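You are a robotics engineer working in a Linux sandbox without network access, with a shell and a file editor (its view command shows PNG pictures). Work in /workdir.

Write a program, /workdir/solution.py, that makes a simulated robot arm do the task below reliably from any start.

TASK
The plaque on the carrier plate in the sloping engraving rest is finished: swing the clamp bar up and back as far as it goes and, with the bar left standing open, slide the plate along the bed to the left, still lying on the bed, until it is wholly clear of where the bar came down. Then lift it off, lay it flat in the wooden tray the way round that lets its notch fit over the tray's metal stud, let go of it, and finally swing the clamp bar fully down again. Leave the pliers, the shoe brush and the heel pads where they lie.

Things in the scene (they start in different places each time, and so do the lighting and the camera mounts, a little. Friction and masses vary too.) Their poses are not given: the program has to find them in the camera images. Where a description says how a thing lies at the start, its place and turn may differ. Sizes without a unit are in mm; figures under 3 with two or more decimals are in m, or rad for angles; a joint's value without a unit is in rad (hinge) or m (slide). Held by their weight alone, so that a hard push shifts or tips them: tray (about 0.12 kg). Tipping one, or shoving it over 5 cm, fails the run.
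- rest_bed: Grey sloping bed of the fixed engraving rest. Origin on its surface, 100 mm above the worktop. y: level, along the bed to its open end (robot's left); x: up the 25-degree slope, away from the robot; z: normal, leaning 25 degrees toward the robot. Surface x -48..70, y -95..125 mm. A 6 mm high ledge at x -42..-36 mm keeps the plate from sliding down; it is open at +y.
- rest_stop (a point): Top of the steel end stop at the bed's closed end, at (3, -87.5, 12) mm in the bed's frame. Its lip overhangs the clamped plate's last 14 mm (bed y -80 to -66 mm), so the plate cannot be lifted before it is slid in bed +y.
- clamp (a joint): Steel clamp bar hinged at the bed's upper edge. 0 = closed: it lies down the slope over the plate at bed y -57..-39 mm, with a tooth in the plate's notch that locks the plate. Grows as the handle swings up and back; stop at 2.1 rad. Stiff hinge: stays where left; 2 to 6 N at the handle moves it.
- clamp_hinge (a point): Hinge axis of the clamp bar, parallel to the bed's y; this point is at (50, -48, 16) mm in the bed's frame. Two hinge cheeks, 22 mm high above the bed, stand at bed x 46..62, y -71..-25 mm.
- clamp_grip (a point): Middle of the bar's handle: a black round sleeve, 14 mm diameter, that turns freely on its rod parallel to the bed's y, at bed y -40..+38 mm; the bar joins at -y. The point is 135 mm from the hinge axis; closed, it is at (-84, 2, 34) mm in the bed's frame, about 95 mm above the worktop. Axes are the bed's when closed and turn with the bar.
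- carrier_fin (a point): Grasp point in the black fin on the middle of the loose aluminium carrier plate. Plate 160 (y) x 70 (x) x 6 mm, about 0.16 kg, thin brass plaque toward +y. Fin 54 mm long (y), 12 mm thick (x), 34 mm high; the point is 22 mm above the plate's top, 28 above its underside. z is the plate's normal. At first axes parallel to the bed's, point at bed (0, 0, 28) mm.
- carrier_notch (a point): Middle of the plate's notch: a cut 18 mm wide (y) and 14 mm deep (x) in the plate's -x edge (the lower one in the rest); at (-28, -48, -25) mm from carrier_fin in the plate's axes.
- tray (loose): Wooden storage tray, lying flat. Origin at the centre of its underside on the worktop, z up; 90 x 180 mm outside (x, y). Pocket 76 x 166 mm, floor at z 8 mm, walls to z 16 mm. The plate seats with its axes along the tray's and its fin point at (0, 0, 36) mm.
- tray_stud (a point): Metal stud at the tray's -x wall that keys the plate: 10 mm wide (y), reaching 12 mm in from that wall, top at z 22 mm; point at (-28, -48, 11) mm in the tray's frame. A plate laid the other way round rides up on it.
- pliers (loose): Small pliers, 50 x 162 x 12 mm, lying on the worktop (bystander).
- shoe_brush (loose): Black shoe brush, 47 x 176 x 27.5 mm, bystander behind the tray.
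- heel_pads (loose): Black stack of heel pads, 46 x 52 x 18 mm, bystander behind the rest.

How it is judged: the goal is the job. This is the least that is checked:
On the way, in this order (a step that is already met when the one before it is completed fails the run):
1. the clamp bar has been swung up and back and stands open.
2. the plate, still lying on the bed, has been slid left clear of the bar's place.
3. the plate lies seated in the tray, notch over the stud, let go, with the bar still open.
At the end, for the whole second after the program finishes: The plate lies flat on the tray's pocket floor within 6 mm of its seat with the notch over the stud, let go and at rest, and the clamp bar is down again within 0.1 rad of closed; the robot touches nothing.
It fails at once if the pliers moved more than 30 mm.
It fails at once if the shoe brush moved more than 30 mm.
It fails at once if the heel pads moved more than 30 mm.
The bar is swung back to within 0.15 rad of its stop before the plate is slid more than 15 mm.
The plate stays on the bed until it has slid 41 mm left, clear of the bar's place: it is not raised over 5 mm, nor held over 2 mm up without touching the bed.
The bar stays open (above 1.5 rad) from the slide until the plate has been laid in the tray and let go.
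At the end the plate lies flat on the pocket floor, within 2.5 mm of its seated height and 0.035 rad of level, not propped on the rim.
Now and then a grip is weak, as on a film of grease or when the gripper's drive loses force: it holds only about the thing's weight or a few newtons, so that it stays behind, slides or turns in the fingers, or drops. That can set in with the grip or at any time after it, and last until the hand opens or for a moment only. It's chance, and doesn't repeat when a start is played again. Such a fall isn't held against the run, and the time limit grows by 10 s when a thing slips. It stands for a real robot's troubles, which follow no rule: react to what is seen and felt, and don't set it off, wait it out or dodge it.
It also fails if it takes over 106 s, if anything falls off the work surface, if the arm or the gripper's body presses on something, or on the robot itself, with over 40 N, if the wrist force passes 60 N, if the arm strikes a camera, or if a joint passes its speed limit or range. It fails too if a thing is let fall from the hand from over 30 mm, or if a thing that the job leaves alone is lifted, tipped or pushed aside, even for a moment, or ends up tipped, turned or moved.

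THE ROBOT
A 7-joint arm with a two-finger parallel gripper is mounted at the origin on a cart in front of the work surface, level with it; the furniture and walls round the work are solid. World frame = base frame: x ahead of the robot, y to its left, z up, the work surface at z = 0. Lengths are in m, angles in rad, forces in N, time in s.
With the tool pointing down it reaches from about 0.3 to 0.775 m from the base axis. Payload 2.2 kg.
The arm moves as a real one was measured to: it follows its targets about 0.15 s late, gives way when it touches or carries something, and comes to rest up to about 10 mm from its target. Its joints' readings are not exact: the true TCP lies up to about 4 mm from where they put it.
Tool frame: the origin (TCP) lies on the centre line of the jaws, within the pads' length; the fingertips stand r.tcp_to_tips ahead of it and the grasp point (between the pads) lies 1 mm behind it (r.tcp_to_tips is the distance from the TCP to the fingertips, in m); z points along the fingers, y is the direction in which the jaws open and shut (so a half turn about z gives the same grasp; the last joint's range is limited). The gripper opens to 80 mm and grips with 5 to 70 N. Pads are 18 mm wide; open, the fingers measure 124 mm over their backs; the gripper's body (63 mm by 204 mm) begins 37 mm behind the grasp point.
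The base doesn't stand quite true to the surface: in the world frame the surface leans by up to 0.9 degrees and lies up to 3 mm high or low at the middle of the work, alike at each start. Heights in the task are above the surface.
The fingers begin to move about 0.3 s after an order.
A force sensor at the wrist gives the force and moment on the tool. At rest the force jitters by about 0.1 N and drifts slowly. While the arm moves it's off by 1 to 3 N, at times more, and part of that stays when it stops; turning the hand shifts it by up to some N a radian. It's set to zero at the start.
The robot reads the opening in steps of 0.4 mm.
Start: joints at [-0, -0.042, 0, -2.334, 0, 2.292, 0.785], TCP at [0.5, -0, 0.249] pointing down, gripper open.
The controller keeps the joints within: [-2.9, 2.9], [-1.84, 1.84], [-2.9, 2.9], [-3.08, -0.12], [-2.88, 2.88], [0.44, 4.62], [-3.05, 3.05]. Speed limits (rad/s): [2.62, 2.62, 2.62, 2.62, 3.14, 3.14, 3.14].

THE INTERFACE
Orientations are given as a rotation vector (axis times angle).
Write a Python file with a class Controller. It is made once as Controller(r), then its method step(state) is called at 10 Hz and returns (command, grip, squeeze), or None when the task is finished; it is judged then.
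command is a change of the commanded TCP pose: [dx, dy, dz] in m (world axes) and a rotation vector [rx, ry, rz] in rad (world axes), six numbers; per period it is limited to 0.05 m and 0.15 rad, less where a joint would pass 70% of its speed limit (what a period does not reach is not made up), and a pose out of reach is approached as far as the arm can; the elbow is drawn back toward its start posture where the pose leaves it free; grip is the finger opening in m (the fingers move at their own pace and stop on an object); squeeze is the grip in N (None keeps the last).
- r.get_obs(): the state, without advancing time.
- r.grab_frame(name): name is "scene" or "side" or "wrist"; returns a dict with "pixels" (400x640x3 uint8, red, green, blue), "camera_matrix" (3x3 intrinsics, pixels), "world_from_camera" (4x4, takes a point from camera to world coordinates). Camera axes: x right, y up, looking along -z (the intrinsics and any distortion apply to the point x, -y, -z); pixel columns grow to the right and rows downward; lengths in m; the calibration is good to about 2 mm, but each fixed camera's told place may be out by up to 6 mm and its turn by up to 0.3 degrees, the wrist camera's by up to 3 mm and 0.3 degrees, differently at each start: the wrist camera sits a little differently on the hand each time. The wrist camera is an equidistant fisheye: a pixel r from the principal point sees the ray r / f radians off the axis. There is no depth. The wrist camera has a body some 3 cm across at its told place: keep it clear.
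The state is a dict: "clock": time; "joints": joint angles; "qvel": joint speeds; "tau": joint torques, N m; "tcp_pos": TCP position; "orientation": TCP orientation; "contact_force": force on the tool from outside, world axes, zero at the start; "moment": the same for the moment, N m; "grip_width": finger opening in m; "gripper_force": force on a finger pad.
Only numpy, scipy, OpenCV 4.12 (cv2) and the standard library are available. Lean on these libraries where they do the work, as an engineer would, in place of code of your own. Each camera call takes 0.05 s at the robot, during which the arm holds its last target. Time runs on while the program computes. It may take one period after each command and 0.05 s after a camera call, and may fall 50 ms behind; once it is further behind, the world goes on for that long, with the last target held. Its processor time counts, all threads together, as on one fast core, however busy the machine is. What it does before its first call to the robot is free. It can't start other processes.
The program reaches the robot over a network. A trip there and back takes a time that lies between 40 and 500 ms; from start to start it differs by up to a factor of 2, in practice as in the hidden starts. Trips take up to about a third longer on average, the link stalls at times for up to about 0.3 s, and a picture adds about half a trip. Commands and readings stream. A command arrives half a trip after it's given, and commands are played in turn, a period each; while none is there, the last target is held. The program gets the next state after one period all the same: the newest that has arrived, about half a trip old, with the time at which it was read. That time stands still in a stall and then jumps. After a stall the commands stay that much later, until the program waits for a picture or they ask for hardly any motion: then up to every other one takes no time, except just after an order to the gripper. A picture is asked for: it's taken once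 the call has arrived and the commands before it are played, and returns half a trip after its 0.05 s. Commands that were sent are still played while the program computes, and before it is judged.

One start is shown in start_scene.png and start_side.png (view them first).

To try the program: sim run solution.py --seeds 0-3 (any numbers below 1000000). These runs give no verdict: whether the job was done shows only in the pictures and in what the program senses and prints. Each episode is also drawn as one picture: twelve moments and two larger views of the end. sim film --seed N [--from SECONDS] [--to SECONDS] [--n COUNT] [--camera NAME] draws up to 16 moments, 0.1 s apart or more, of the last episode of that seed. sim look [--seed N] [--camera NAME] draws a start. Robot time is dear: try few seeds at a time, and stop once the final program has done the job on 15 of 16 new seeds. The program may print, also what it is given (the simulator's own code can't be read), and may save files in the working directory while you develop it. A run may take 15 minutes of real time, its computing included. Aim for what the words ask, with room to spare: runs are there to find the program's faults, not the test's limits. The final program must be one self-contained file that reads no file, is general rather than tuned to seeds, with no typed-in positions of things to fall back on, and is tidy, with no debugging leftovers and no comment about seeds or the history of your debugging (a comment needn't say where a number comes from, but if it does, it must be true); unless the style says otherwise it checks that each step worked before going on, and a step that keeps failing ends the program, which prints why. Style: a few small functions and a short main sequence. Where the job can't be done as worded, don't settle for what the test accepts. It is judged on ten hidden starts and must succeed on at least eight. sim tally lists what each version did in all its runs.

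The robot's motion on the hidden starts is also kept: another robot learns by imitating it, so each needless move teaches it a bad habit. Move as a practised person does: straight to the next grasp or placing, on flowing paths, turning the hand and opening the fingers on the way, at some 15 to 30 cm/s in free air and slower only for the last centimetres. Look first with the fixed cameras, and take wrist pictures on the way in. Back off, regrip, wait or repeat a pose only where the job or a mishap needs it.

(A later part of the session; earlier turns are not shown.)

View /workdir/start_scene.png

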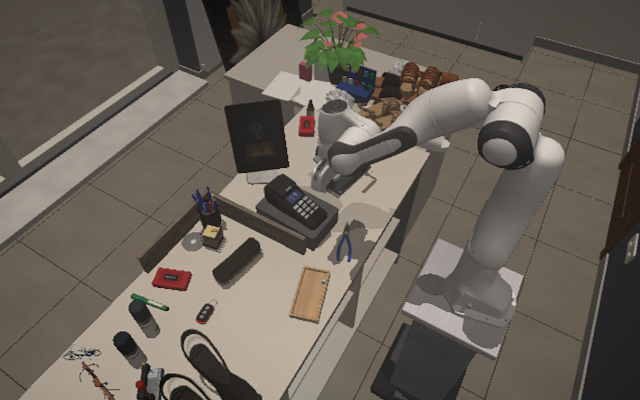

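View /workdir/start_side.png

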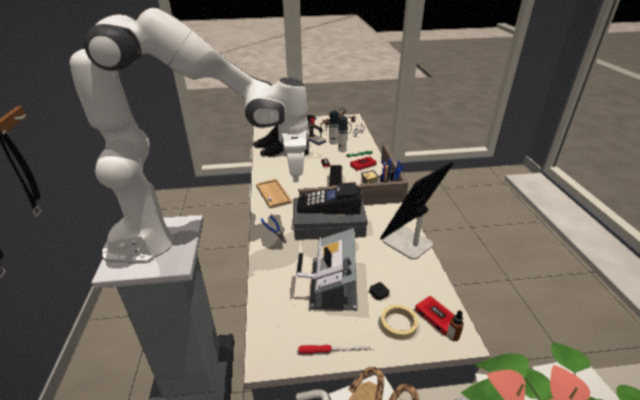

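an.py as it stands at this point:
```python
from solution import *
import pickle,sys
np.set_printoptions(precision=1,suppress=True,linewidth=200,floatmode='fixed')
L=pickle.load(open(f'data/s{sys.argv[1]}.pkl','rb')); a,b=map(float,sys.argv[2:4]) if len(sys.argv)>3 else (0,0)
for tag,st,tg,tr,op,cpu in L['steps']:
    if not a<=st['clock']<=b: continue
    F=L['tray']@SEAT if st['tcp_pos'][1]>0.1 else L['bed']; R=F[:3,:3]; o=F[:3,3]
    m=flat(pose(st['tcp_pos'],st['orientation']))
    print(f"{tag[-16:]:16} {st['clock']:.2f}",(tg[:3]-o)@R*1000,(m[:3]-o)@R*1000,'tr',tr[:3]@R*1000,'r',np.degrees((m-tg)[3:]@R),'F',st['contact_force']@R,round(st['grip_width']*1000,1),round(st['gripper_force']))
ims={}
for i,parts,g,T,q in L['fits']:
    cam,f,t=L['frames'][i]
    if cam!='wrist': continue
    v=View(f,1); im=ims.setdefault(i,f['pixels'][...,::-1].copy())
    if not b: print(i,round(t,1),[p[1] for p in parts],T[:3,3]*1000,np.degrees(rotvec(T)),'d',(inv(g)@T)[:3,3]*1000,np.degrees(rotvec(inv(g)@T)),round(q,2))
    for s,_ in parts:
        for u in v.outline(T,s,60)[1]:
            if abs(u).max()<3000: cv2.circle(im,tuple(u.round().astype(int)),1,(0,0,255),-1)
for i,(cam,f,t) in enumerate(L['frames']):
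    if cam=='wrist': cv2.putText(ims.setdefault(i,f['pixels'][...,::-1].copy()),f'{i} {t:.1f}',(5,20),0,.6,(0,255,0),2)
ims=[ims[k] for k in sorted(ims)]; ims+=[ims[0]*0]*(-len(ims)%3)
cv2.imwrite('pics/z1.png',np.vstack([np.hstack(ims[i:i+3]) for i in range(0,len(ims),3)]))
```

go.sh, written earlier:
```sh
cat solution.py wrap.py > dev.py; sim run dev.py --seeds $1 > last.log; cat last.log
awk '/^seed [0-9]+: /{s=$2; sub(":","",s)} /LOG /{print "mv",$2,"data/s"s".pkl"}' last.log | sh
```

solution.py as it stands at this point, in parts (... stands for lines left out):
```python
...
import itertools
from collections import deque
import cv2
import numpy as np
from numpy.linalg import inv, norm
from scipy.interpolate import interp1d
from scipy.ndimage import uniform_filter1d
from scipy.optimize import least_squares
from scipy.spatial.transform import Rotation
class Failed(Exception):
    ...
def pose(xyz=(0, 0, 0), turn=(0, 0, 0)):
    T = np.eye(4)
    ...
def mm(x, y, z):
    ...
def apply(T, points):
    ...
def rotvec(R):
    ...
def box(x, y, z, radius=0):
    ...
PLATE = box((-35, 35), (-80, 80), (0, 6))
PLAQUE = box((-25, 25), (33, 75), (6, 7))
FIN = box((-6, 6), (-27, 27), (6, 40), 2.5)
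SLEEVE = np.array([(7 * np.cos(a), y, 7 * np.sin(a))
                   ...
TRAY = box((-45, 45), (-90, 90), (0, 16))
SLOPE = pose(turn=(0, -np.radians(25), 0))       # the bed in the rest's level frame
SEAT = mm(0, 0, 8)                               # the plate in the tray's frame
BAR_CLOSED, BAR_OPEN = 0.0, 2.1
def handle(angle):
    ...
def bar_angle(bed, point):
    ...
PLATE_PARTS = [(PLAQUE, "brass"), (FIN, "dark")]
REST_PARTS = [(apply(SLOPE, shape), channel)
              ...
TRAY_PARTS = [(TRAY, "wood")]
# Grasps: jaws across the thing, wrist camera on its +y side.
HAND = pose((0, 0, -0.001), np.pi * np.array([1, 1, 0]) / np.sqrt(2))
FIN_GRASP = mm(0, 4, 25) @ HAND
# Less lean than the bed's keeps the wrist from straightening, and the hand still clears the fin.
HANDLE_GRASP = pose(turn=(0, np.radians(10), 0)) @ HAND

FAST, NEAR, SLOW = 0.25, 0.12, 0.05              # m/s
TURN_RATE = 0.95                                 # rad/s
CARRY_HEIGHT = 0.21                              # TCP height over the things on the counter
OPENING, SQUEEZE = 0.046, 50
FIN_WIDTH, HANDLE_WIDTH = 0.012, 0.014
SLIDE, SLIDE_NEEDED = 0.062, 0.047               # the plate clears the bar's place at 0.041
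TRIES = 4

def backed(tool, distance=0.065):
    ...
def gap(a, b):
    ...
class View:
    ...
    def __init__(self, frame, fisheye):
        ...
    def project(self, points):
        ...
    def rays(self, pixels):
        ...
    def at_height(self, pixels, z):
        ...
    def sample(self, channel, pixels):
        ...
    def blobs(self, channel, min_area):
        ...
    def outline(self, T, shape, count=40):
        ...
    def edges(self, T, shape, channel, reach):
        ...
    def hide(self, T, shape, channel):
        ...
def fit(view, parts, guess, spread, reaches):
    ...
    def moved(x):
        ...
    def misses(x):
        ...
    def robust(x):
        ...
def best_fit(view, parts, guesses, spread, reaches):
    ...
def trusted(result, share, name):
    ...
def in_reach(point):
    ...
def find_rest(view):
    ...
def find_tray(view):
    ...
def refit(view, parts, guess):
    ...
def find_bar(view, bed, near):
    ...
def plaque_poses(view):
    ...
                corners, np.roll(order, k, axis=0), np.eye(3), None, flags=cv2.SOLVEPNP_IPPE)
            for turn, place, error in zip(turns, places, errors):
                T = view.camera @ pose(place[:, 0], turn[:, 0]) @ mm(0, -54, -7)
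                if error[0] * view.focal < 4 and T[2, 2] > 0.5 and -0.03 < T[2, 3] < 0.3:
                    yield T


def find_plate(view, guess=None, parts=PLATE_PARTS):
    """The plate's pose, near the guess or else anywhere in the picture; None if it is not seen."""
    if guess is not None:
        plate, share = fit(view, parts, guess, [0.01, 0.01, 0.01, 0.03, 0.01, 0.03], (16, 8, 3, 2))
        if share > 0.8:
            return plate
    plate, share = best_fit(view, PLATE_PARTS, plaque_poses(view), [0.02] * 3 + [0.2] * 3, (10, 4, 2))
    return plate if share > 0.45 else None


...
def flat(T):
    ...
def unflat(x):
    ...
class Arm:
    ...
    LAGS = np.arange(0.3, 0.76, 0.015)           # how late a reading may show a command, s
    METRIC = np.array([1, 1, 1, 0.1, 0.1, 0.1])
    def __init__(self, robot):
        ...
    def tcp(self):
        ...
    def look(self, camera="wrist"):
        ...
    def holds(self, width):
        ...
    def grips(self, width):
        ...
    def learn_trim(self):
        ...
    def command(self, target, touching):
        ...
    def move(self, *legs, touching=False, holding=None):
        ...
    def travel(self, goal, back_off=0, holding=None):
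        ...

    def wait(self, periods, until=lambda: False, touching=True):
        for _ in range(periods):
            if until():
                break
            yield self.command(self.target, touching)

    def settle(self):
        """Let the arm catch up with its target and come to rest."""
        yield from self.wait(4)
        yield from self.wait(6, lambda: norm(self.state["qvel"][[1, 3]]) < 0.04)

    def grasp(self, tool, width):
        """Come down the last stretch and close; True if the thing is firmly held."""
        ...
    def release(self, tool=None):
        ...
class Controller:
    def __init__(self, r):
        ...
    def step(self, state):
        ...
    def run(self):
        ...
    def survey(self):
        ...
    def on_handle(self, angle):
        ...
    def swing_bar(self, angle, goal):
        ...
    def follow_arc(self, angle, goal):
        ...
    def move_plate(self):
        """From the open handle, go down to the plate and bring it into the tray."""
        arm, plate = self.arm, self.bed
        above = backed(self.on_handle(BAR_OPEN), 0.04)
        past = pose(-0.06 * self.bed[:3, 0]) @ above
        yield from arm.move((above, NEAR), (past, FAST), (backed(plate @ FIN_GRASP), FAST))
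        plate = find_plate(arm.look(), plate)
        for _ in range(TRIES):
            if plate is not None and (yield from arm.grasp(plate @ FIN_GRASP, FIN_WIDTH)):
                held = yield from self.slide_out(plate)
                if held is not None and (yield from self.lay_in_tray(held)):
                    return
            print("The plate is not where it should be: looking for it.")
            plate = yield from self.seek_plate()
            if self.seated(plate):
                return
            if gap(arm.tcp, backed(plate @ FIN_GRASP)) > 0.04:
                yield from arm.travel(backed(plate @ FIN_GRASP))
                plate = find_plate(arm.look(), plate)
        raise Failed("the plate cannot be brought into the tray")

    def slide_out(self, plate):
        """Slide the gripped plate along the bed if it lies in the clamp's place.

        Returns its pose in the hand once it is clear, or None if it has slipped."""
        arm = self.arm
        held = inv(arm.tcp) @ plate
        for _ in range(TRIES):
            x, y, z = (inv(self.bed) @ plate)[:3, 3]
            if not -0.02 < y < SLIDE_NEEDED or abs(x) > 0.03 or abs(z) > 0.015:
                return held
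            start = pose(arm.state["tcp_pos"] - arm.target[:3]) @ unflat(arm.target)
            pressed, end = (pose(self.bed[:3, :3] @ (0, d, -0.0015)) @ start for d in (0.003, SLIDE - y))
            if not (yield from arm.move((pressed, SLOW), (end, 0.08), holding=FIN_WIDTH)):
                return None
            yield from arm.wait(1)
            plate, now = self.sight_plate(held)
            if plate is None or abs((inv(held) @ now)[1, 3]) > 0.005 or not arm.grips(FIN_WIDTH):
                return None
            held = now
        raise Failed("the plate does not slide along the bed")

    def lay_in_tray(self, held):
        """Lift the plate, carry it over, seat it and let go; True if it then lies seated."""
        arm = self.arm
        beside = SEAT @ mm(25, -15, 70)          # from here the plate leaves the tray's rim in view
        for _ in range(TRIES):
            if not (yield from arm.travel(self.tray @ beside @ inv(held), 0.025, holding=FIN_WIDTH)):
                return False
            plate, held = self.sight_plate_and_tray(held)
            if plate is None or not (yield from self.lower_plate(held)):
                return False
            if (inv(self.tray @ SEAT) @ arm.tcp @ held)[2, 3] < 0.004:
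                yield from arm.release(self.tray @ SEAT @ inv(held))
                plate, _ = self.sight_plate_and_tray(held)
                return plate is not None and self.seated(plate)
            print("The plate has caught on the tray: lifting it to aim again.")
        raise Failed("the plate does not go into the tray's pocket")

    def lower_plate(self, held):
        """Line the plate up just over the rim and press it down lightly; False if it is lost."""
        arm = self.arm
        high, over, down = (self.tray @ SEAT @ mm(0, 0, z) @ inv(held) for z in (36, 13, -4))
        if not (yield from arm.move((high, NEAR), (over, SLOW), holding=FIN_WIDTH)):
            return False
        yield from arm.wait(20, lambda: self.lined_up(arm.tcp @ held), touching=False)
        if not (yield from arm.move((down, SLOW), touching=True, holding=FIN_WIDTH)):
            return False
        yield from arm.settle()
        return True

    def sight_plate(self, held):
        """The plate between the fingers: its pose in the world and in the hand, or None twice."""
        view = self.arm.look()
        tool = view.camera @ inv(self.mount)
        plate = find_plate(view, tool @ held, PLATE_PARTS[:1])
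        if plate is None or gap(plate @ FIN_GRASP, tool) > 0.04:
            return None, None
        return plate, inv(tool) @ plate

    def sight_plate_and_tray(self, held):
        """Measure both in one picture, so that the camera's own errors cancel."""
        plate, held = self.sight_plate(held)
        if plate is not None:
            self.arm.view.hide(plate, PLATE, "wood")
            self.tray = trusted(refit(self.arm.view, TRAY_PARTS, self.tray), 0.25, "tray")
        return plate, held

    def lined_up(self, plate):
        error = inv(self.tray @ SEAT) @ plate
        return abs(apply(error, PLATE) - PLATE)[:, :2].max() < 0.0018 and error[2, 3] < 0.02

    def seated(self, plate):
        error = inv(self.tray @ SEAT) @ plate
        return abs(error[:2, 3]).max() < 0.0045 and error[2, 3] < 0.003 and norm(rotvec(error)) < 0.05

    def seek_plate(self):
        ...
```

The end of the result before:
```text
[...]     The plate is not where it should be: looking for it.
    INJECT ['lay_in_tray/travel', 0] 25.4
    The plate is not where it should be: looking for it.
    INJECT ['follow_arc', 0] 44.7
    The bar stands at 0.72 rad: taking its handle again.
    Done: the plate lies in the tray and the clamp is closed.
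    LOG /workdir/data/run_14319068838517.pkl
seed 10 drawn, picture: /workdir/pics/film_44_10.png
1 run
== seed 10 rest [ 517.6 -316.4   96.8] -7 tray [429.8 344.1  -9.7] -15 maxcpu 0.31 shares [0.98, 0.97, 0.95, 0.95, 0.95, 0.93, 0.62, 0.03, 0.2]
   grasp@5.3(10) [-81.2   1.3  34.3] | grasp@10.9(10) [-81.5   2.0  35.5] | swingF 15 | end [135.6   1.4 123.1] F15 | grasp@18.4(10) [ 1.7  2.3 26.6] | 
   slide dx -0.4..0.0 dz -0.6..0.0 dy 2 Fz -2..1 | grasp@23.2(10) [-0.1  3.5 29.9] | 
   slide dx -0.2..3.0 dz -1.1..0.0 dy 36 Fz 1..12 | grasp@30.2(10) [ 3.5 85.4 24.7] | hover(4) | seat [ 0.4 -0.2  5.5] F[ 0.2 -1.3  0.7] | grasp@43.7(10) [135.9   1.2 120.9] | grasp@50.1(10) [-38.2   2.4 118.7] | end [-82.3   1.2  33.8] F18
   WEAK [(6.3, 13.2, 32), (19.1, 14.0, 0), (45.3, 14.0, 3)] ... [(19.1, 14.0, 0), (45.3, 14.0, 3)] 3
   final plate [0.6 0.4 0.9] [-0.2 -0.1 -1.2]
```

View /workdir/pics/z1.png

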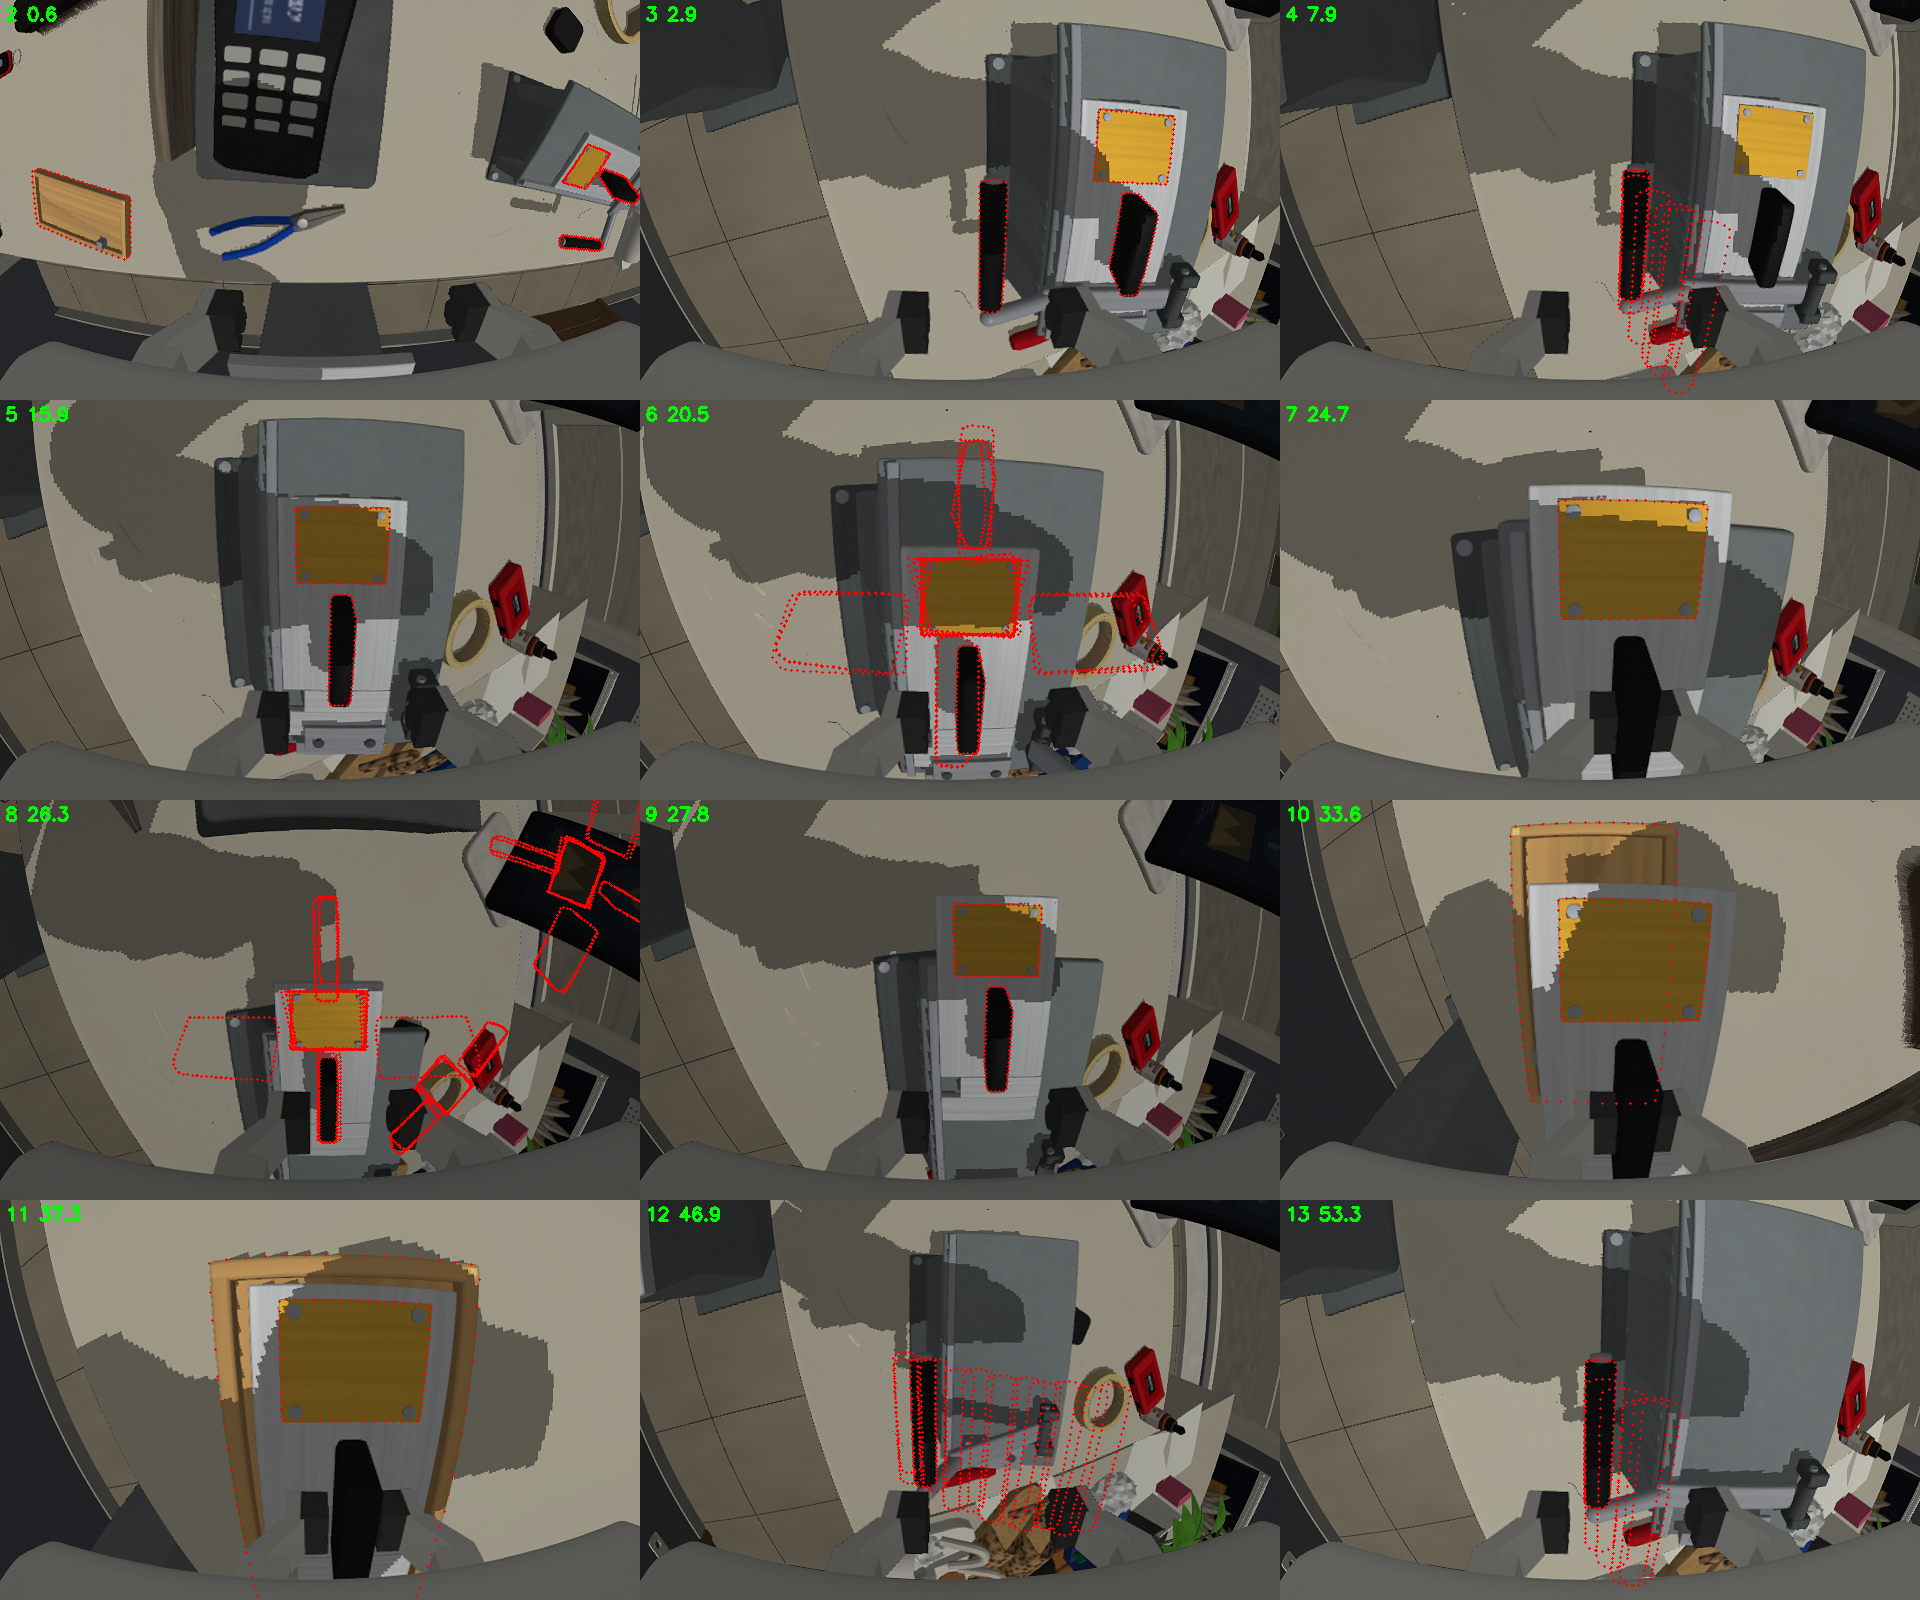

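```bash
cd /workdir; python3 an.py 16 18.3 23.2 | cut -c1-150; echo;python3 an.py 14 18.9 22.4 | cut -c1-150; python3 - <<'E'
import pickle,numpy as np
np.set_printoptions(precision=2,suppress=True,linewidth=200)
for s in (15,17,10):
    for t,st,*_ in pickle.load(open(f'data/s{s}.pkl','rb'))['steps']:
        if (abs(st['qvel'])/np.array([2.62]*4+[3.14]*3)).max()>.62: print(s,t,st['clock'],st['joints'],st['qvel'])
E
python3 an.py 15 1.5 5 | cut -c1-150
```

```text
lower_plate/move 18.77 [20.8 -4.9 88.3] [20.8 -9.3 91.1] tr [ 3.3 -0.5  1.5] r [ 0.2  0.9 -0.1] F [ 1.2  0.8 -1.7] 11.7 50
lower_plate/move 18.87 [16.4 -3.3 82.5] [22.2 -9.6 92.2] tr [3.1 0.1 1.1] r [ 0.2  0.8 -0.2] F [ 1.7  0.9 -1.3] 11.7 50
lower_plate/move 19.00 [10.8 -1.2 74.8] [22.5 -9.7 92.4] tr [3.2 0.9 0.7] r [ 0.2  0.7 -0.2] F [ 1.4  1.2 -1.4] 11.7 50
lower_plate/move 19.10 [ 5.7  0.6 66.7] [22.5 -9.4 92.3] tr [3.3 1.3 0.6] r [ 0.1  0.7 -0.1] F [ 1.2  1.2 -1.4] 11.7 50
lower_plate/move 19.20 [ 2.4  1.9 59.7] [22.0 -8.4 91.8] tr [3.7 1.4 0.6] r [-0.1  0.7  0.1] F [ 1.4  0.5 -1.3] 11.7 50
lower_plate/move 19.28 [ 0.7  2.5 53.7] [20.4 -6.8 89.8] tr [4.0 1.2 0.7] r [-0.3  0.9  0.2] F [ 1.6  1.0 -0.2] 11.7 50
lower_plate/move 19.41 [ 0.6  2.6 48.5] [13.8 -3.7 81.7] tr [4.2 1.1 0.7] r [-0.7  1.5  0.4] F [ 2.8  1.9 -1.8] 11.7 50
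lower_plate/move 19.49 [ 0.6  2.6 44.3] [ 8.9 -1.2 74.0] tr [4.3 1.1 0.7] r [-0.8  1.7  0.5] F [ 0.9  1.5 -1.5] 11.7 50
lower_plate/move 19.60 [ 0.6  2.6 41.2] [ 3.8  1.0 64.2] tr [4.3 1.2 0.7] r [-0.9  1.7  0.6] F [ 0.5  0.9 -2.0] 11.7 50
lower_plate/move 19.64 [ 0.6  2.6 39.3] [ 2.5  1.3 61.1] tr [4.3 1.3 0.7] r [-1.0  1.6  0.6] F [ 0.2  1.4 -1.7] 11.7 50
lower_plate/move 19.79 [ 0.6  2.6 38.6] [ 1.0  0.8 53.2] tr [4.1 1.8 0.8] r [-1.0  1.2  0.5] F [ 1.7  1.4 -1.7] 11.7 50
lower_plate/wait 19.89 [ 0.6  2.6 38.6] [ 1.2  0.1 49.2] tr [3.9 2.4 0.7] r [-1.0  0.9  0.3] F [ 1.0  0.9 -1.5] 11.7 50
lower_plate/wait 20.00 [ 0.6  2.6 38.6] [ 1.3 -0.1 45.1] tr [3.8 3.0 0.8] r [-0.8  0.6  0.1] F [ 1.9  1.3 -1.8] 11.7 50
lower_plate/wait 20.11 [ 0.6  2.6 38.6] [ 1.4  0.3 41.9] tr [3.7 3.2 0.8] r [-0.7  0.3 -0.1] F [ 1.2  1.0 -1.0] 11.7 50
lower_plate/wait 20.21 [ 0.6  2.6 38.6] [ 1.5  0.8 40.4] tr [3.5 3.1 0.8] r [-0.6  0.2 -0.3] F [ 2.0  1.1 -1.7] 11.7 50
lower_plate/wait 20.28 [ 0.6  2.6 38.6] [ 1.6  1.2 40.2] tr [3.4 2.9 0.7] r [-0.5  0.1 -0.5] F [ 1.5  1.1 -1.5] 11.7 50
lower_plate/wait 20.40 [ 0.6  2.6 38.6] [ 1.7  2.1 40.2] tr [3.3 2.4 0.7] r [-0.4  0.0 -0.7] F [ 1.4  1.2 -1.1] 11.7 50
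lower_plate/wait 20.50 [ 0.6  2.6 38.6] [ 1.7  2.7 40.2] tr [3.2 2.0 0.1] r [-0.3 -0.0 -0.8] F [ 1.6  1.2 -0.7] 11.7 50
lower_plate/wait 20.59 [ 0.6  2.6 38.6] [ 1.6  3.0 40.1] tr [ 2.8  2.2 -0.3] r [-0.3 -0.0 -0.9] F [ 1.6  1.0 -1.1] 11.7 50
lower_plate/wait 20.67 [ 0.6  2.6 38.6] [ 1.5  3.0 40.1] tr [ 2.6  2.2 -0.5] r [-0.3  0.0 -1.0] F [ 1.5  1.1 -1.2] 11.7 50
lower_plate/wait 20.77 [ 0.6  2.6 38.6] [ 1.5  2.8 39.9] tr [ 2.4  2.0 -0.7] r [-0.3  0.0 -1.0] F [ 1.7  1.2 -1.3] 11.7 50
lower_plate/wait 20.90 [ 0.6  2.6 38.6] [ 1.6  2.3 39.7] tr [ 2.1  2.3 -1.0] r [-0.3  0.0 -0.9] F [ 1.7  1.0 -1.4] 11.7 50
lower_plate/wait 20.99 [ 0.6  2.6 38.6] [ 1.4  1.9 39.4] tr [ 2.0  2.5 -1.2] r [-0.3  0.1 -0.7] F [ 1.4  0.9 -1.3] 11.7 50
lower_plate/move 21.08 [ 0.6  2.6 37.9] [ 1.1  2.0 39.1] tr [ 2.0  2.5 -1.2] r [-0.2  0.1 -0.5] F [ 1.5  1.5 -1.4] 11.7 50
lower_plate/move 21.19 [ 0.6  2.6 36.0] [ 0.8  2.1 38.8] tr [ 2.0  2.5 -1.2] r [-0.1  0.1 -0.3] F [ 1.2  1.9 -1.1] 11.7 50
lower_plate/move 21.31 [ 0.6  2.6 32.9] [ 0.6  2.0 38.4] tr [ 2.0  2.5 -1.2] r [-0.1  0.1 -0.1] F [ 1.1  0.9 -1.3] 11.7 50
lower_plate/move 21.40 [ 0.6  2.6 28.9] [ 0.4  2.1 38.2] tr [ 2.0  2.5 -1.2] r [0.0 0.1 0.1] F [ 1.4  1.1 -1.5] 11.7 50
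lower_plate/move 21.50 [ 0.6  2.6 25.4] [ 0.2  2.4 38.0] tr [ 2.0  2.5 -1.2] r [0.1 0.1 0.3] F [ 0.9  1.3 -1.3] 11.7 50
lower_plate/move 21.57 [ 0.6  2.6 23.0] [-0.0  2.4 37.7] tr [ 2.0  2.5 -1.2] r [0.1 0.1 0.3] F [ 1.2  1.5 -1.4] 11.7 50
lower_plate/move 21.67 [ 0.6  2.6 21.8] [-0.5  2.2 37.0] tr [ 2.0  2.5 -1.2] r [0.1 0.1 0.4] F [ 1.7  1.5 -0.9] 11.7 50
lower_plate/move 21.77 [ 0.6  2.6 21.6] [-1.1  2.1 34.8] tr [ 2.0  2.5 -1.2] r [0.1 0.1 0.4] F [ 1.9  0.6 -0.6] 11.7 50
late/settle/wait 21.91 [ 0.6  2.6 21.6] [-1.9  1.9 29.7] tr [ 2.0  2.5 -1.2] r [0.1 0.1 0.4] F [ 1.7  1.8 -0.8] 11.7 50
late/settle/wait 21.99 [ 0.6  2.6 21.6] [-1.9  1.8 27.1] tr [ 2.0  2.5 -1.2] r [0.1 0.0 0.4] F [0.9 1.1 3.2] 11.7 50
late/settle/wait 22.10 [ 0.6  2.6 21.6] [-1.9  1.8 27.1] tr [ 2.0  2.5 -1.2] r [0.1 0.0 0.4] F [1.0 0.9 4.3] 11.7 50
late/settle/wait 22.20 [ 0.6  2.6 21.6] [-1.9  1.8 27.0] tr [ 2.0  2.5 -1.2] r [0.1 0.0 0.4] F [0.6 1.1 5.4] 11.7 50
_in_tray/release 22.29 [ 0.6  2.6 22.6] [-1.8  1.8 27.0] tr [ 2.0  2.5 -1.2] r [0.1 0.0 0.4] F [0.4 1.0 6.2] 11.7 50
_in_tray/release 22.39 [ 0.6  2.6 23.6] [-1.9  1.8 27.0] tr [ 2.0  2.5 -1.2] r [0.1 0.0 0.4] F [-0.2  0.5  6.9] 11.7 50
_in_tray/release 22.50 [ 0.6  2.6 24.6] [-1.8  1.8 27.0] tr [ 2.0  2.5 -1.2] r [0.1 0.0 0.4] F [-0.7  0.8  7.3] 11.7 50
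_in_tray/release 22.60 [ 0.6  2.6 25.6] [-1.8  1.8 27.0] tr [ 2.0  2.5 -1.2] r [0.1 0.0 0.4] F [-0.5  0.7  7.1] 11.7 50
travel/move      22.70 [ 0.6  2.6 27.4] [-1.8  1.9 27.0] tr [ 2.9  2.8 -1.7] r [0.1 0.0 0.4] F [-0.5  0.5  6.7] 11.7 50

lower_plate/move 18.93 [-1.1  3.1 38.9] [-1.2 -3.1 58.4] tr [4.5 5.9 0.8] r [-0.8  0.2 -0.3] F [ 0.2  0.5 -3.6] 11.7 50
lower_plate/move 18.99 [-1.1  3.1 38.0] [-0.6 -2.1 55.0] tr [4.0 6.2 1.2] r [-0.7  0.2 -0.3] F [-0.0 -0.3 -1.3] 11.7 50
lower_plate/move 19.12 [-1.1  3.1 37.9] [ 1.0 -0.4 48.5] tr [3.2 6.6 0.9] r [-0.5  0.1 -0.3] F [ 0.4 -0.4 -1.7] 11.7 50
lower_plate/wait 19.22 [-1.1  3.1 37.9] [ 1.7  0.5 44.9] tr [2.6 6.8 0.7] r [-0.4  0.0 -0.3] F [ 0.3 -0.1 -2.7] 11.7 50
lower_plate/wait 19.32 [-1.1  3.1 37.9] [ 1.8  1.5 42.0] tr [2.2 6.8 0.7] r [-0.3 -0.1 -0.2] F [ 0.3 -0.3 -2.0] 11.7 50
lower_plate/wait 19.43 [-1.1  3.1 37.9] [ 1.6  2.4 40.4] tr [2.1 6.6 0.6] r [-0.2 -0.2 -0.0] F [ 0.2  0.2 -1.8] 11.7 50
lower_plate/wait 19.53 [-1.1  3.1 37.9] [ 1.2  3.0 40.2] tr [2.2 6.2 0.6] r [-0.1 -0.4  0.1] F [-0.0 -0.1 -1.8] 11.7 50
lower_plate/wait 19.62 [-1.1  3.1 37.9] [ 0.7  3.4 40.1] tr [2.4 5.8 0.6] r [-0.0 -0.5  0.3] F [-0.1  0.2 -1.8] 11.7 50
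lower_plate/wait 19.70 [-1.1  3.1 37.9] [ 0.6  3.5 40.0] tr [2.5 5.7 0.2] r [ 0.0 -0.6  0.3] F [-0.1  0.4 -2.2] 11.7 50
lower_plate/wait 19.83 [-1.1  3.1 37.9] [ 0.7  3.6 39.8] tr [ 2.2  5.8 -0.3] r [ 0.0 -0.8  0.3] F [-0.0  0.2 -1.7] 11.7 50
lower_plate/wait 19.93 [-1.1  3.1 37.9] [ 0.9  3.5 39.7] tr [ 1.4  5.6 -0.7] r [ 0.0 -0.7  0.0] F [ 0.2  0.3 -1.7] 11.7 50
lower_plate/wait 20.02 [-1.1  3.1 37.9] [ 1.1  3.4 39.6] tr [ 0.9  5.5 -1.1] r [-0.0 -0.7 -0.3] F [-0.2  0.3 -2.0] 11.7 50
lower_plate/wait 20.13 [-1.1  3.1 37.9] [ 1.2  3.3 39.5] tr [ 0.4  5.5 -1.4] r [-0.0 -0.6 -0.7] F [ 0.1  0.1 -1.5] 11.7 50
lower_plate/wait 20.23 [-1.1  3.1 37.9] [ 1.1  3.3 39.4] tr [-0.2  5.5 -1.7] r [-0.1 -0.5 -0.9] F [ 0.6 -0.2 -1.6] 11.7 50
lower_plate/wait 20.27 [-1.1  3.1 37.9] [ 1.0  3.3 39.3] tr [-0.5  5.4 -2.0] r [-0.1 -0.4 -1.0] F [ 0.0  0.0 -1.9] 11.7 50
lower_plate/wait 20.31 [-1.1  3.1 37.9] [ 0.8  3.4 39.3] tr [-0.7  5.3 -2.1] r [-0.1 -0.4 -1.0] F [ 0.3  0.3 -2.0] 11.7 50
lower_plate/wait 20.52 [-1.1  3.1 37.9] [-0.4  3.8 38.6] tr [-0.7  5.0 -2.2] r [-0.1 -0.0 -0.8] F [ 0.1  0.2 -1.7] 11.7 50
lower_plate/move 20.62 [-1.1  3.1 37.2] [-0.8  4.0 38.1] tr [-0.7  5.0 -2.2] r [-0.1  0.1 -0.7] F [ 0.6  0.2 -1.5] 11.7 50
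lower_plate/move 20.73 [-1.1  3.1 35.3] [-1.2  4.1 37.7] tr [-0.7  5.0 -2.2] r [-0.1  0.2 -0.5] F [ 0.2  0.5 -1.9] 11.7 50
lower_plate/move 20.79 [-1.1  3.1 32.2] [-1.3  4.2 37.6] tr [-0.7  5.0 -2.2] r [-0.1  0.2 -0.4] F [-0.1  0.1 -2.0] 11.7 50
lower_plate/move 20.93 [-1.1  3.1 28.2] [-1.5  4.3 37.4] tr [-0.7  5.0 -2.2] r [-0.1  0.3 -0.2] F [ 0.1  0.2 -1.9] 11.7 50
lower_plate/move 21.01 [-1.1  3.1 24.7] [-1.4  4.3 37.3] tr [-0.7  5.0 -2.2] r [-0.1  0.3 -0.1] F [-0.1  0.1 -2.0] 11.7 50
lower_plate/move 21.12 [-1.1  3.1 22.3] [-1.5  4.3 36.9] tr [-0.7  5.0 -2.2] r [-0.1  0.3  0.1] F [-0.1  0.5 -1.9] 11.7 50
lower_plate/move 21.18 [-1.1  3.1 21.1] [-1.5  4.3 36.4] tr [-0.7  5.0 -2.2] r [-0.1  0.3  0.1] F [-0.2  0.0 -1.7] 11.7 50
lower_plate/move 21.32 [-1.1  3.1 20.9] [-1.9  3.7 33.5] tr [-0.7  5.0 -2.2] r [-0.1  0.4  0.1] F [ 0.6  0.2 -1.8] 11.7 50
late/settle/wait 21.43 [-1.1  3.1 20.9] [-2.2  3.0 30.0] tr [-0.7  5.0 -2.2] r [-0.1  0.4  0.1] F [ 0.3  0.2 -1.9] 11.7 50
late/settle/wait 21.51 [-1.1  3.1 20.9] [-2.6  2.4 26.6] tr [-0.7  5.0 -2.2] r [-0.1  0.4  0.1] F [ 0.6 -0.0 -1.1] 11.7 50
late/settle/wait 21.62 [-1.1  3.1 20.9] [-2.3  2.9 26.2] tr [-0.7  5.0 -2.2] r [0.1 0.4 0.1] F [-0.5 -0.3  3.6] 11.7 50
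late/settle/wait 21.73 [-1.1  3.1 20.9] [-2.3  3.1 26.1] tr [-0.7  5.0 -2.2] r [0.1 0.3 0.1] F [-0.5 -0.6  6.1] 11.7 50
_in_tray/release 21.77 [-1.1  3.1 21.9] [-2.3  3.2 26.1] tr [-0.7  5.0 -2.2] r [0.1 0.3 0.1] F [-0.2 -1.0  6.6] 11.7 50
_in_tray/release 21.93 [-1.1  3.1 22.9] [-2.2  3.3 26.1] tr [-0.7  5.0 -2.2] r [0.2 0.3 0.1] F [-0.4 -1.1  7.6] 11.7 50
_in_tray/release 22.02 [-1.1  3.1 23.9] [-2.2  3.4 26.1] tr [-0.7  5.0 -2.2] r [0.2 0.3 0.1] F [-0.7 -1.5  8.1] 11.7 50
_in_tray/release 22.11 [-1.1  3.1 24.9] [-2.1  3.5 26.1] tr [-0.7  5.0 -2.2] r [0.2 0.4 0.1] F [-0.6 -1.4  8.5] 11.7 50
travel/move      22.23 [-1.1  3.0 26.7] [-2.1  3.6 26.1] tr [-0.2  4.8 -2.4] r [0.2 0.4 0.1] F [-0.6 -1.5  8.7] 11.7 50
15 move_plate/lay_in_tray/travel/move 15.0833 [-0.2   0.17  0.04 -2.58  0.81  3.21 -1.63] [ 1.21 -0.55 -1.33 -0.39 -2.11 -0.25  1.97]
15 move_plate/lay_in_tray/travel/move 15.175 [-0.1   0.11 -0.08 -2.61  0.62  3.18 -1.45] [ 0.99 -0.57 -1.13 -0.37 -2.17 -0.32  1.94]
15 move_plate/lay_in_tray/travel/move 15.2417 [-0.04  0.08 -0.15 -2.64  0.47  3.16 -1.32] [ 0.75 -0.54 -0.88 -0.33 -2.18 -0.37  1.89]
17 survey/move 2.4667 [-0.2  -0.1  -0.38 -2.65  0.08  2.73 -0.94] [-0.03  0.12 -0.43 -0.03  0.79  0.25 -2.1 ]
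17 survey/move 2.5667 [-0.2  -0.09 -0.42 -2.66  0.16  2.75 -1.15] [-0.    0.19 -0.43  0.    0.95  0.21 -2.19]
17 survey/move 2.6667 [-0.2  -0.06 -0.46 -2.65  0.26  2.77 -1.37] [-0.    0.24 -0.36  0.1   1.06  0.09 -2.2 ]
17 survey/move 2.7583 [-0.2  -0.04 -0.49 -2.64  0.36  2.77 -1.57] [-0.03  0.27 -0.27  0.19  1.03 -0.   -2.02]
10 survey/move 2.7333 [-0.24  0.01 -0.26 -2.57  0.14  2.76 -0.94] [-0.23  0.22 -0.09 -0.    0.9   0.32 -2.06]
10 survey/move 2.8333 [-0.27  0.03 -0.26 -2.57  0.24  2.79 -1.15] [-0.32  0.24 -0.    0.06  1.02  0.23 -2.16]
survey/move      1.57 [ -5.0 120.3 120.2] [ 32.1 184.1 126.2] tr [ 0.9 -0.3  2.6] r [-12.3   6.4 -22.8] F [ 2.8 -0.7 -1.0] 52.2 0
survey/move      1.65 [-13.4 105.4 117.1] [ 25.5 170.5 123.2] tr [ 0.8 -0.1  3.1] r [-12.7   6.6 -23.9] F [ 0.7 -1.1 -1.2] 47.2 0
survey/move      1.78 [-21.8  90.6 114.1] [ 14.6 149.9 120.1] tr [0.7 0.1 3.5] r [-11.6   6.1 -22.6] F [1.5 1.0 0.4] 46.1 0
survey/move      1.88 [-30.2  75.7 111.1] [  5.9 135.2 118.3] tr [0.7 0.3 3.9] r [-11.2   5.9 -22.6] F [-0.7  0.7  0.2] 46.1 0
survey/move      1.97 [-38.6  60.9 108.0] [ -1.5 122.9 116.7] tr [0.6 0.5 4.1] r [-11.3   5.9 -23.4] F [-1.8 -1.2  1.4] 46.1 0
survey/move      2.08 [-47.0  46.0 105.0] [-12.1 105.5 114.1] tr [0.6 0.5 4.3] r [-10.5   5.6 -22.5] F [-1.2  1.7  2.1] 46.1 0
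survey/move      2.17 [-55.3  31.2 102.0] [-20.2  91.9 111.8] tr [0.7 0.7 4.5] r [-10.5   5.5 -22.8] F [-2.4  0.4  0.2] 46.1 0
survey/move      2.29 [-62.3  18.9  99.5] [-30.4  74.3 108.9] tr [0.6 0.7 4.7] r [ -9.5   4.9 -20.8] F [-1.9 -1.3  0.5] 46.1 0
survey/move      2.38 [-67.3  10.1  97.7] [-37.8  61.5 106.9] tr [0.7 0.9 4.8] r [ -8.9   4.5 -19.3] F [-1.1 -0.7 -1.3] 46.1 0
survey/move      2.49 [-70.2   4.9  96.6] [-48.2  43.7 104.9] tr [0.8 1.1 4.7] r [ -6.9   3.5 -15.0] F [-0.2  0.8  0.9] 46.1 0
survey/move      2.58 [-71.2   3.2  96.2] [-55.8  30.5 104.3] tr [0.9 1.2 4.5] r [ -5.2   2.7 -11.5] F [-1.3 -1.4  0.9] 46.1 0
g_bar/grasp/move 2.68 [-71.6   3.1  94.6] [-64.2  16.2 104.0] tr [1.3 1.0 2.7] r [-2.7  1.5 -7.0] F [-0.7 -0.5 -0.1] 46.1 0
g_bar/grasp/move 3.06 [-72.5   3.0  90.1] [-71.7   5.8 102.8] tr [1.5 0.4 1.0] r [ 1.8 -0.5  0.8] F [-0.8 -0.3  0.3] 46.1 0
g_bar/grasp/move 3.15 [-74.1   2.8  82.9] [-71.3   6.5 102.7] tr [ 1.6 -0.3 -0.1] r [ 1.8 -0.5  1.0] F [-0.9 -0.3  0.3] 46.1 0
g_bar/grasp/move 3.26 [-76.3   2.5  72.9] [-71.3   6.6 102.4] tr [ 1.6 -0.6 -0.6] r [ 1.7 -0.5  0.9] F [-0.9 -0.3  0.1] 46.1 0
g_bar/grasp/move 3.35 [-78.6   2.3  62.1] [-72.2   6.4 100.6] tr [ 1.7 -1.2 -0.3] r [ 1.5 -0.5  0.5] F [-0.7 -0.6  1.0] 46.1 0
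g_bar/grasp/move 3.39 [-80.6   2.1  52.3] [-73.0   6.4  99.1] tr [ 2.1 -1.6  0.5] r [ 1.3 -0.4  0.2] F [-0.6 -0.7  0.9] 46.1 0
g_bar/grasp/move 3.52 [-82.2   2.0  44.0] [-77.1   7.4  91.2] tr [ 3.6 -2.5  0.2] r [ 1.1 -0.4 -0.6] F [-1.5 -0.3  0.1] 46.1 0
g_bar/grasp/move 3.66 [-83.2   2.0  38.4] [-79.7   7.2  80.8] tr [ 4.4 -3.2 -0.0] r [ 0.9 -0.3 -0.9] F [-2.2 -0.2 -0.3] 46.1 0
g_bar/grasp/move 3.74 [-83.8   2.0  34.9] [-79.6   6.4  75.7] tr [ 4.7 -3.4 -0.2] r [ 0.6 -0.2 -0.8] F [-0.9  0.0  1.3] 46.1 0
g_bar/grasp/move 3.86 [-84.1   2.0  33.2] [-80.5   5.4  69.0] tr [ 4.7 -3.5 -0.6] r [ 0.8 -0.5 -0.8] F [-1.6 -0.4 -0.1] 46.1 0
g_bar/grasp/move 3.94 [-84.2   2.0  33.0] [-80.8   6.2  63.0] tr [ 4.5 -3.9 -0.5] r [ 1.0 -0.7 -0.5] F [-1.3 -1.1  0.9] 46.1 0
g_bar/grasp/wait 4.04 [-84.2   2.0  33.0] [-80.8   6.6  54.5] tr [ 4.0 -4.5 -0.5] r [ 0.9 -0.7 -0.1] F [-0.3  0.1  0.5] 46.1 0
g_bar/grasp/wait 4.16 [-84.2   2.0  33.0] [-81.4   5.7  44.9] tr [ 3.6 -5.0  0.1] r [ 0.5 -0.4  0.3] F [-0.7 -0.8 -0.3] 46.1 0
g_bar/grasp/wait 4.25 [-84.2   2.0  33.0] [-82.1   4.5  39.1] tr [ 3.5 -5.3  0.2] r [ 0.3 -0.2  0.5] F [-0.7 -0.2 -0.9] 46.1 0
g_bar/grasp/wait 4.34 [-84.2   2.0  33.0] [-82.4   3.5  35.5] tr [ 3.4 -5.1  0.1] r [ 0.1 -0.0  0.6] F [-0.2 -0.9 -0.3] 46.1 0
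g_bar/grasp/wait 4.46 [-84.2   2.0  33.0] [-82.3   2.6  34.0] tr [ 3.3 -4.6  0.1] r [-0.0  0.0  0.5] F [-0.7 -0.2  0.4] 46.1 0
g_bar/grasp/wait 4.55 [-84.2   2.0  33.0] [-82.5   1.9  33.9] tr [ 3.3 -4.6  0.1] r [-0.1 -0.0  0.4] F [-0.6 -0.2  0.3] 46.1 0
g_bar/grasp/wait 4.65 [-84.2   2.0  33.0] [-82.9   1.2  33.8] tr [ 3.3 -4.6  0.1] r [-0.1 -0.1  0.2] F [-0.8 -0.5  0.2] 44.2 0
g_bar/grasp/wait 4.75 [-84.2   2.0  33.0] [-83.1   0.8  33.6] tr [ 3.3 -4.6  0.1] r [-0.1 -0.1  0.1] F [-0.6 -0.1 -0.0] 35.9 0
g_bar/grasp/wait 4.85 [-84.2   2.0  33.0] [-83.2   0.9  33.4] tr [ 3.3 -4.6  0.1] r [-0.1 -0.2 -0.1] F [-0.4 -0.3 -0.3] 26.1 0
g_bar/grasp/wait 4.96 [-84.2   2.0  33.0] [-82.5   1.2  33.2] tr [ 3.3 -4.6  0.1] r [-0.1 -0.3 -0.1] F [ 7.4 -0.3 -2.8] 15.5 5
```

```bash
cd /workdir; python3 - <<'E'
s=open('solution.py').read()
def rep(a,b):
    global s
    assert s.count(a)==1,a
    s=s.replace(a,b)
rep("TURN_RATE = 0.95 ","TURN_RATE = 0.85 ")
rep('''def find_plate(view,''','''def shows_fin(view, plate):
    """Whether the fin's place is much darker than the bare metal beside the plaque."""
    fin, metal = (np.median(view.sample("dark", view.project(apply(plate, points))[None]))
                  for points in (box((-2, 2), (12, 22), (14, 28)), box((-30, 30), (40, 68), (6, 6))))
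    return fin - metal > 0.3


def find_plate(view,''')
rep('''    plate, share = best_fit(view, PLATE_PARTS, plaque_poses(view), [0.02] * 3 + [0.2] * 3, (10, 4, 2))
    return plate if share > 0.45 else None''','''    guesses = [T for T in plaque_poses(view) if shows_fin(view, T)]
    plate, share = best_fit(view, PLATE_PARTS, guesses, [0.02] * 3 + [0.2] * 3, (10, 4, 2))
    return plate if share > 0.6 else None''')
rep('''    def settle(self):
        """Let the arm catch up with its target and come to rest."""''','''    def catch_up(self):
        """Make up for motion that the joints' speed limits have cut short."""
        yield from self.wait(20, lambda: gap(self.tcp, unflat(self.target)) < 0.025, touching=False)

    def settle(self):
        """Let the arm come to rest against what it touches."""''')
rep('''        plate = find_plate(arm.look(), plate)
        for _ in range(TRIES):
''','''        plate = find_plate(arm.look(), plate)
        for _ in range(TRIES):
            yield from arm.catch_up()
''')
rep('''            plate, now = self.sight_plate(held)
            if plate is None or abs((inv(held) @ now)[1, 3]) > 0.005 or not arm.grips(FIN_WIDTH):
''','''            plate, now, seen = self.sight_plate(held)
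            if not seen or abs((inv(held) @ now)[1, 3]) > 0.005 or not arm.grips(FIN_WIDTH):
''')
rep('''            plate, held = self.sight_plate_and_tray(held)
            if plate is None or not (yield from self.lower_plate(held)):
''','''            plate, held, _ = self.sight_plate(held)
            if not arm.holds(FIN_WIDTH):
                return False
            self.sight_tray(plate)
            if not (yield from self.lower_plate(held)):
''')
rep('''                plate, _ = self.sight_plate_and_tray(held)
                return plate is not None and self.seated(plate)
''','''                plate, _, seen = self.sight_plate(held)
                self.sight_tray(plate)
                return seen and self.seated(plate)
''')
a=s.index('    def sight_plate('); b=s.index('    def lined_up')
s=s[:a]+'''    def sight_plate(self, held):
        """The plate between the fingers: its pose in the world, in the hand, and whether it
        was seen. If not, the poses are the expected ones."""
        view = self.arm.look()
        tool = view.camera @ inv(self.mount)
        plate = find_plate(view, tool @ held, PLATE_PARTS[:1])
        if plate is None or gap(plate @ FIN_GRASP, tool) > 0.04:
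            return tool @ held, held, False
        return plate, inv(tool) @ plate, True

    def sight_tray(self, plate):
        """Measure the tray in the same picture as the plate, so that camera errors cancel."""
        self.arm.view.hide(plate, PLATE, "wood")
        self.tray = trusted(refit(self.arm.view, TRAY_PARTS, self.tray), 0.25, "tray")

'''+s[b:]
rep('''        high, over, down = (self.tray @ SEAT @ mm(0, 0, z) @ inv(held) for z in (36, 13, -4))
''','''        high, over, down = (self.tray @ SEAT @ mm(0, 0, z) @ inv(held) for z in (36, 13, -4))
        yield from arm.catch_up()
''')
rep("max() < 0.0018 and","max() < 0.0022 and")
rep("return abs(error[:2, 3]).max() < 0.0045 and error[2, 3] < 0.003 and norm(rotvec(error)) < 0.05","return np.all(abs(error[:3, 3]) < (0.0045, 0.0045, 0.003)) and norm(rotvec(error)) < 0.05")
open('solution.py','w').write(s)
E
cat > t4.py <<'E'
import solution as S
from solution import *
import pickle,glob,time
for n in sorted(glob.glob('data/s[0-9]*.pkl')):
    L=pickle.load(open(n,'rb')); out=[]
    for c,f,t in L['frames']:
        if c!='wrist': continue
        v=View(f,1); t0=time.process_time()
        G=[T for T in plaque_poses(v) if shows_fin(v,T)]; P,q=best_fit(v,PLATE_PARTS,G,[.02]*3+[.2]*3,(10,4,2))
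        out.append(f"{len(G)}:{q:.2f}")
    print(n,*out)
E
python3 t4.py;  sh go.sh 18-19 "('lay_in_tray/travel',9),"; sh go.sh 20-21 "('lay_in_tray/travel',19),"
```

```text
data/s0.pkl 7:0.99 3:0.91 21:0.95 2:0.78 4:0.80 4:0.88 0:0.00
data/s1.pkl 5:0.97 7:1.00 5:0.99 4:0.81 2:0.81 1:0.89 0:0.00
data/s10.pkl 3:0.97 3:0.93 3:0.93 11:0.95 17:0.95 2:0.76 13:0.97 9:0.95 1:0.75 1:0.84 2:0.34 0:0.00
data/s14.pkl 2:0.97 3:1.00 8:0.97 0:0.00 2:0.79 4:0.89 0:0.00
data/s15.pkl 3:0.97 8:0.97 3:0.95 4:0.76 3:0.74 1:0.81 0:0.00
data/s16.pkl 3:0.86 4:1.00 11:1.00 2:0.82 2:0.81 2:0.86 0:0.00
data/s17.pkl 2:0.95 7:0.91 14:0.95 2:0.74 3:0.76 2:0.84 0:0.00
data/s2.pkl 11:1.00 3:0.94 7:0.95 1:0.74 1:0.72 1:0.79 0:0.00
data/s3.pkl 6:0.79 7:0.94 5:0.96 2:0.75 2:0.75 3:0.84 0:0.00
data/s5.pkl 4:0.95 6:0.93 8:0.95 1:0.69 4:0.94 6:0.94 4:0.74 5:0.84 0:0.00
seed 18: ran (39.69 s, 0.15 s of it while the program computed)
  peaks (forces smoothed over 0.04 s; joint_speed as a share of its limit): {'wrist_N': 16.04, 'joint_speed': 0.52}
  printed:
    INJECT ['lay_in_tray/travel', 0] 15.4
    The plate is not where it should be: looking for it.
    Done: the plate lies in the tray and the clamp is closed.
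    LOG /workdir/data/run_14439179833447.pkl
seed 19: ran (41.13 s, 0.2 s of it while the program computed)
  peaks (forces smoothed over 0.04 s; joint_speed as a share of its limit): {'wrist_N': 15.68, 'joint_speed': 0.5}
  printed:
    INJECT ['lay_in_tray/travel', 0] 14.8
    The plate is not where it should be: looking for it.
    Done: the plate lies in the tray and the clamp is closed.
    LOG /workdir/data/run_14442351253368.pkl
seed 18 drawn, picture: /workdir/pics/film_46_18.png
seed 19 drawn, picture: /workdir/pics/film_46_19.png
2 run
seed 20: ran (24.37 s, 0.06 s of it while the program computed)
  peaks (forces smoothed over 0.04 s; joint_speed as a share of its limit): {'wrist_N': 16.13, 'joint_speed': 0.6}
  printed:
    INJECT ['lay_in_tray/travel', 0] 16.3
    The plate is not where it should be: looking for it.
    Stopped: the plate is not to be seen lying face up
    LOG /workdir/data/run_14480345824763.pkl
seed 21: ran (37.62 s, 0.12 s of it while the program computed)
  peaks (forces smoothed over 0.04 s; joint_speed as a share of its limit): {'wrist_N': 16.36, 'joint_speed': 0.56}
  printed:
    INJECT ['lay_in_tray/travel', 0] 16.1
    The plate is not where it should be: looking for it.
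    Done: the plate lies in the tray and the clamp is closed.
    LOG /workdir/data/run_14493337915245.pkl
seed 20 drawn, picture: /workdir/pics/film_48_20.png
seed 21 drawn, picture: /workdir/pics/film_48_21.png
2 run
```

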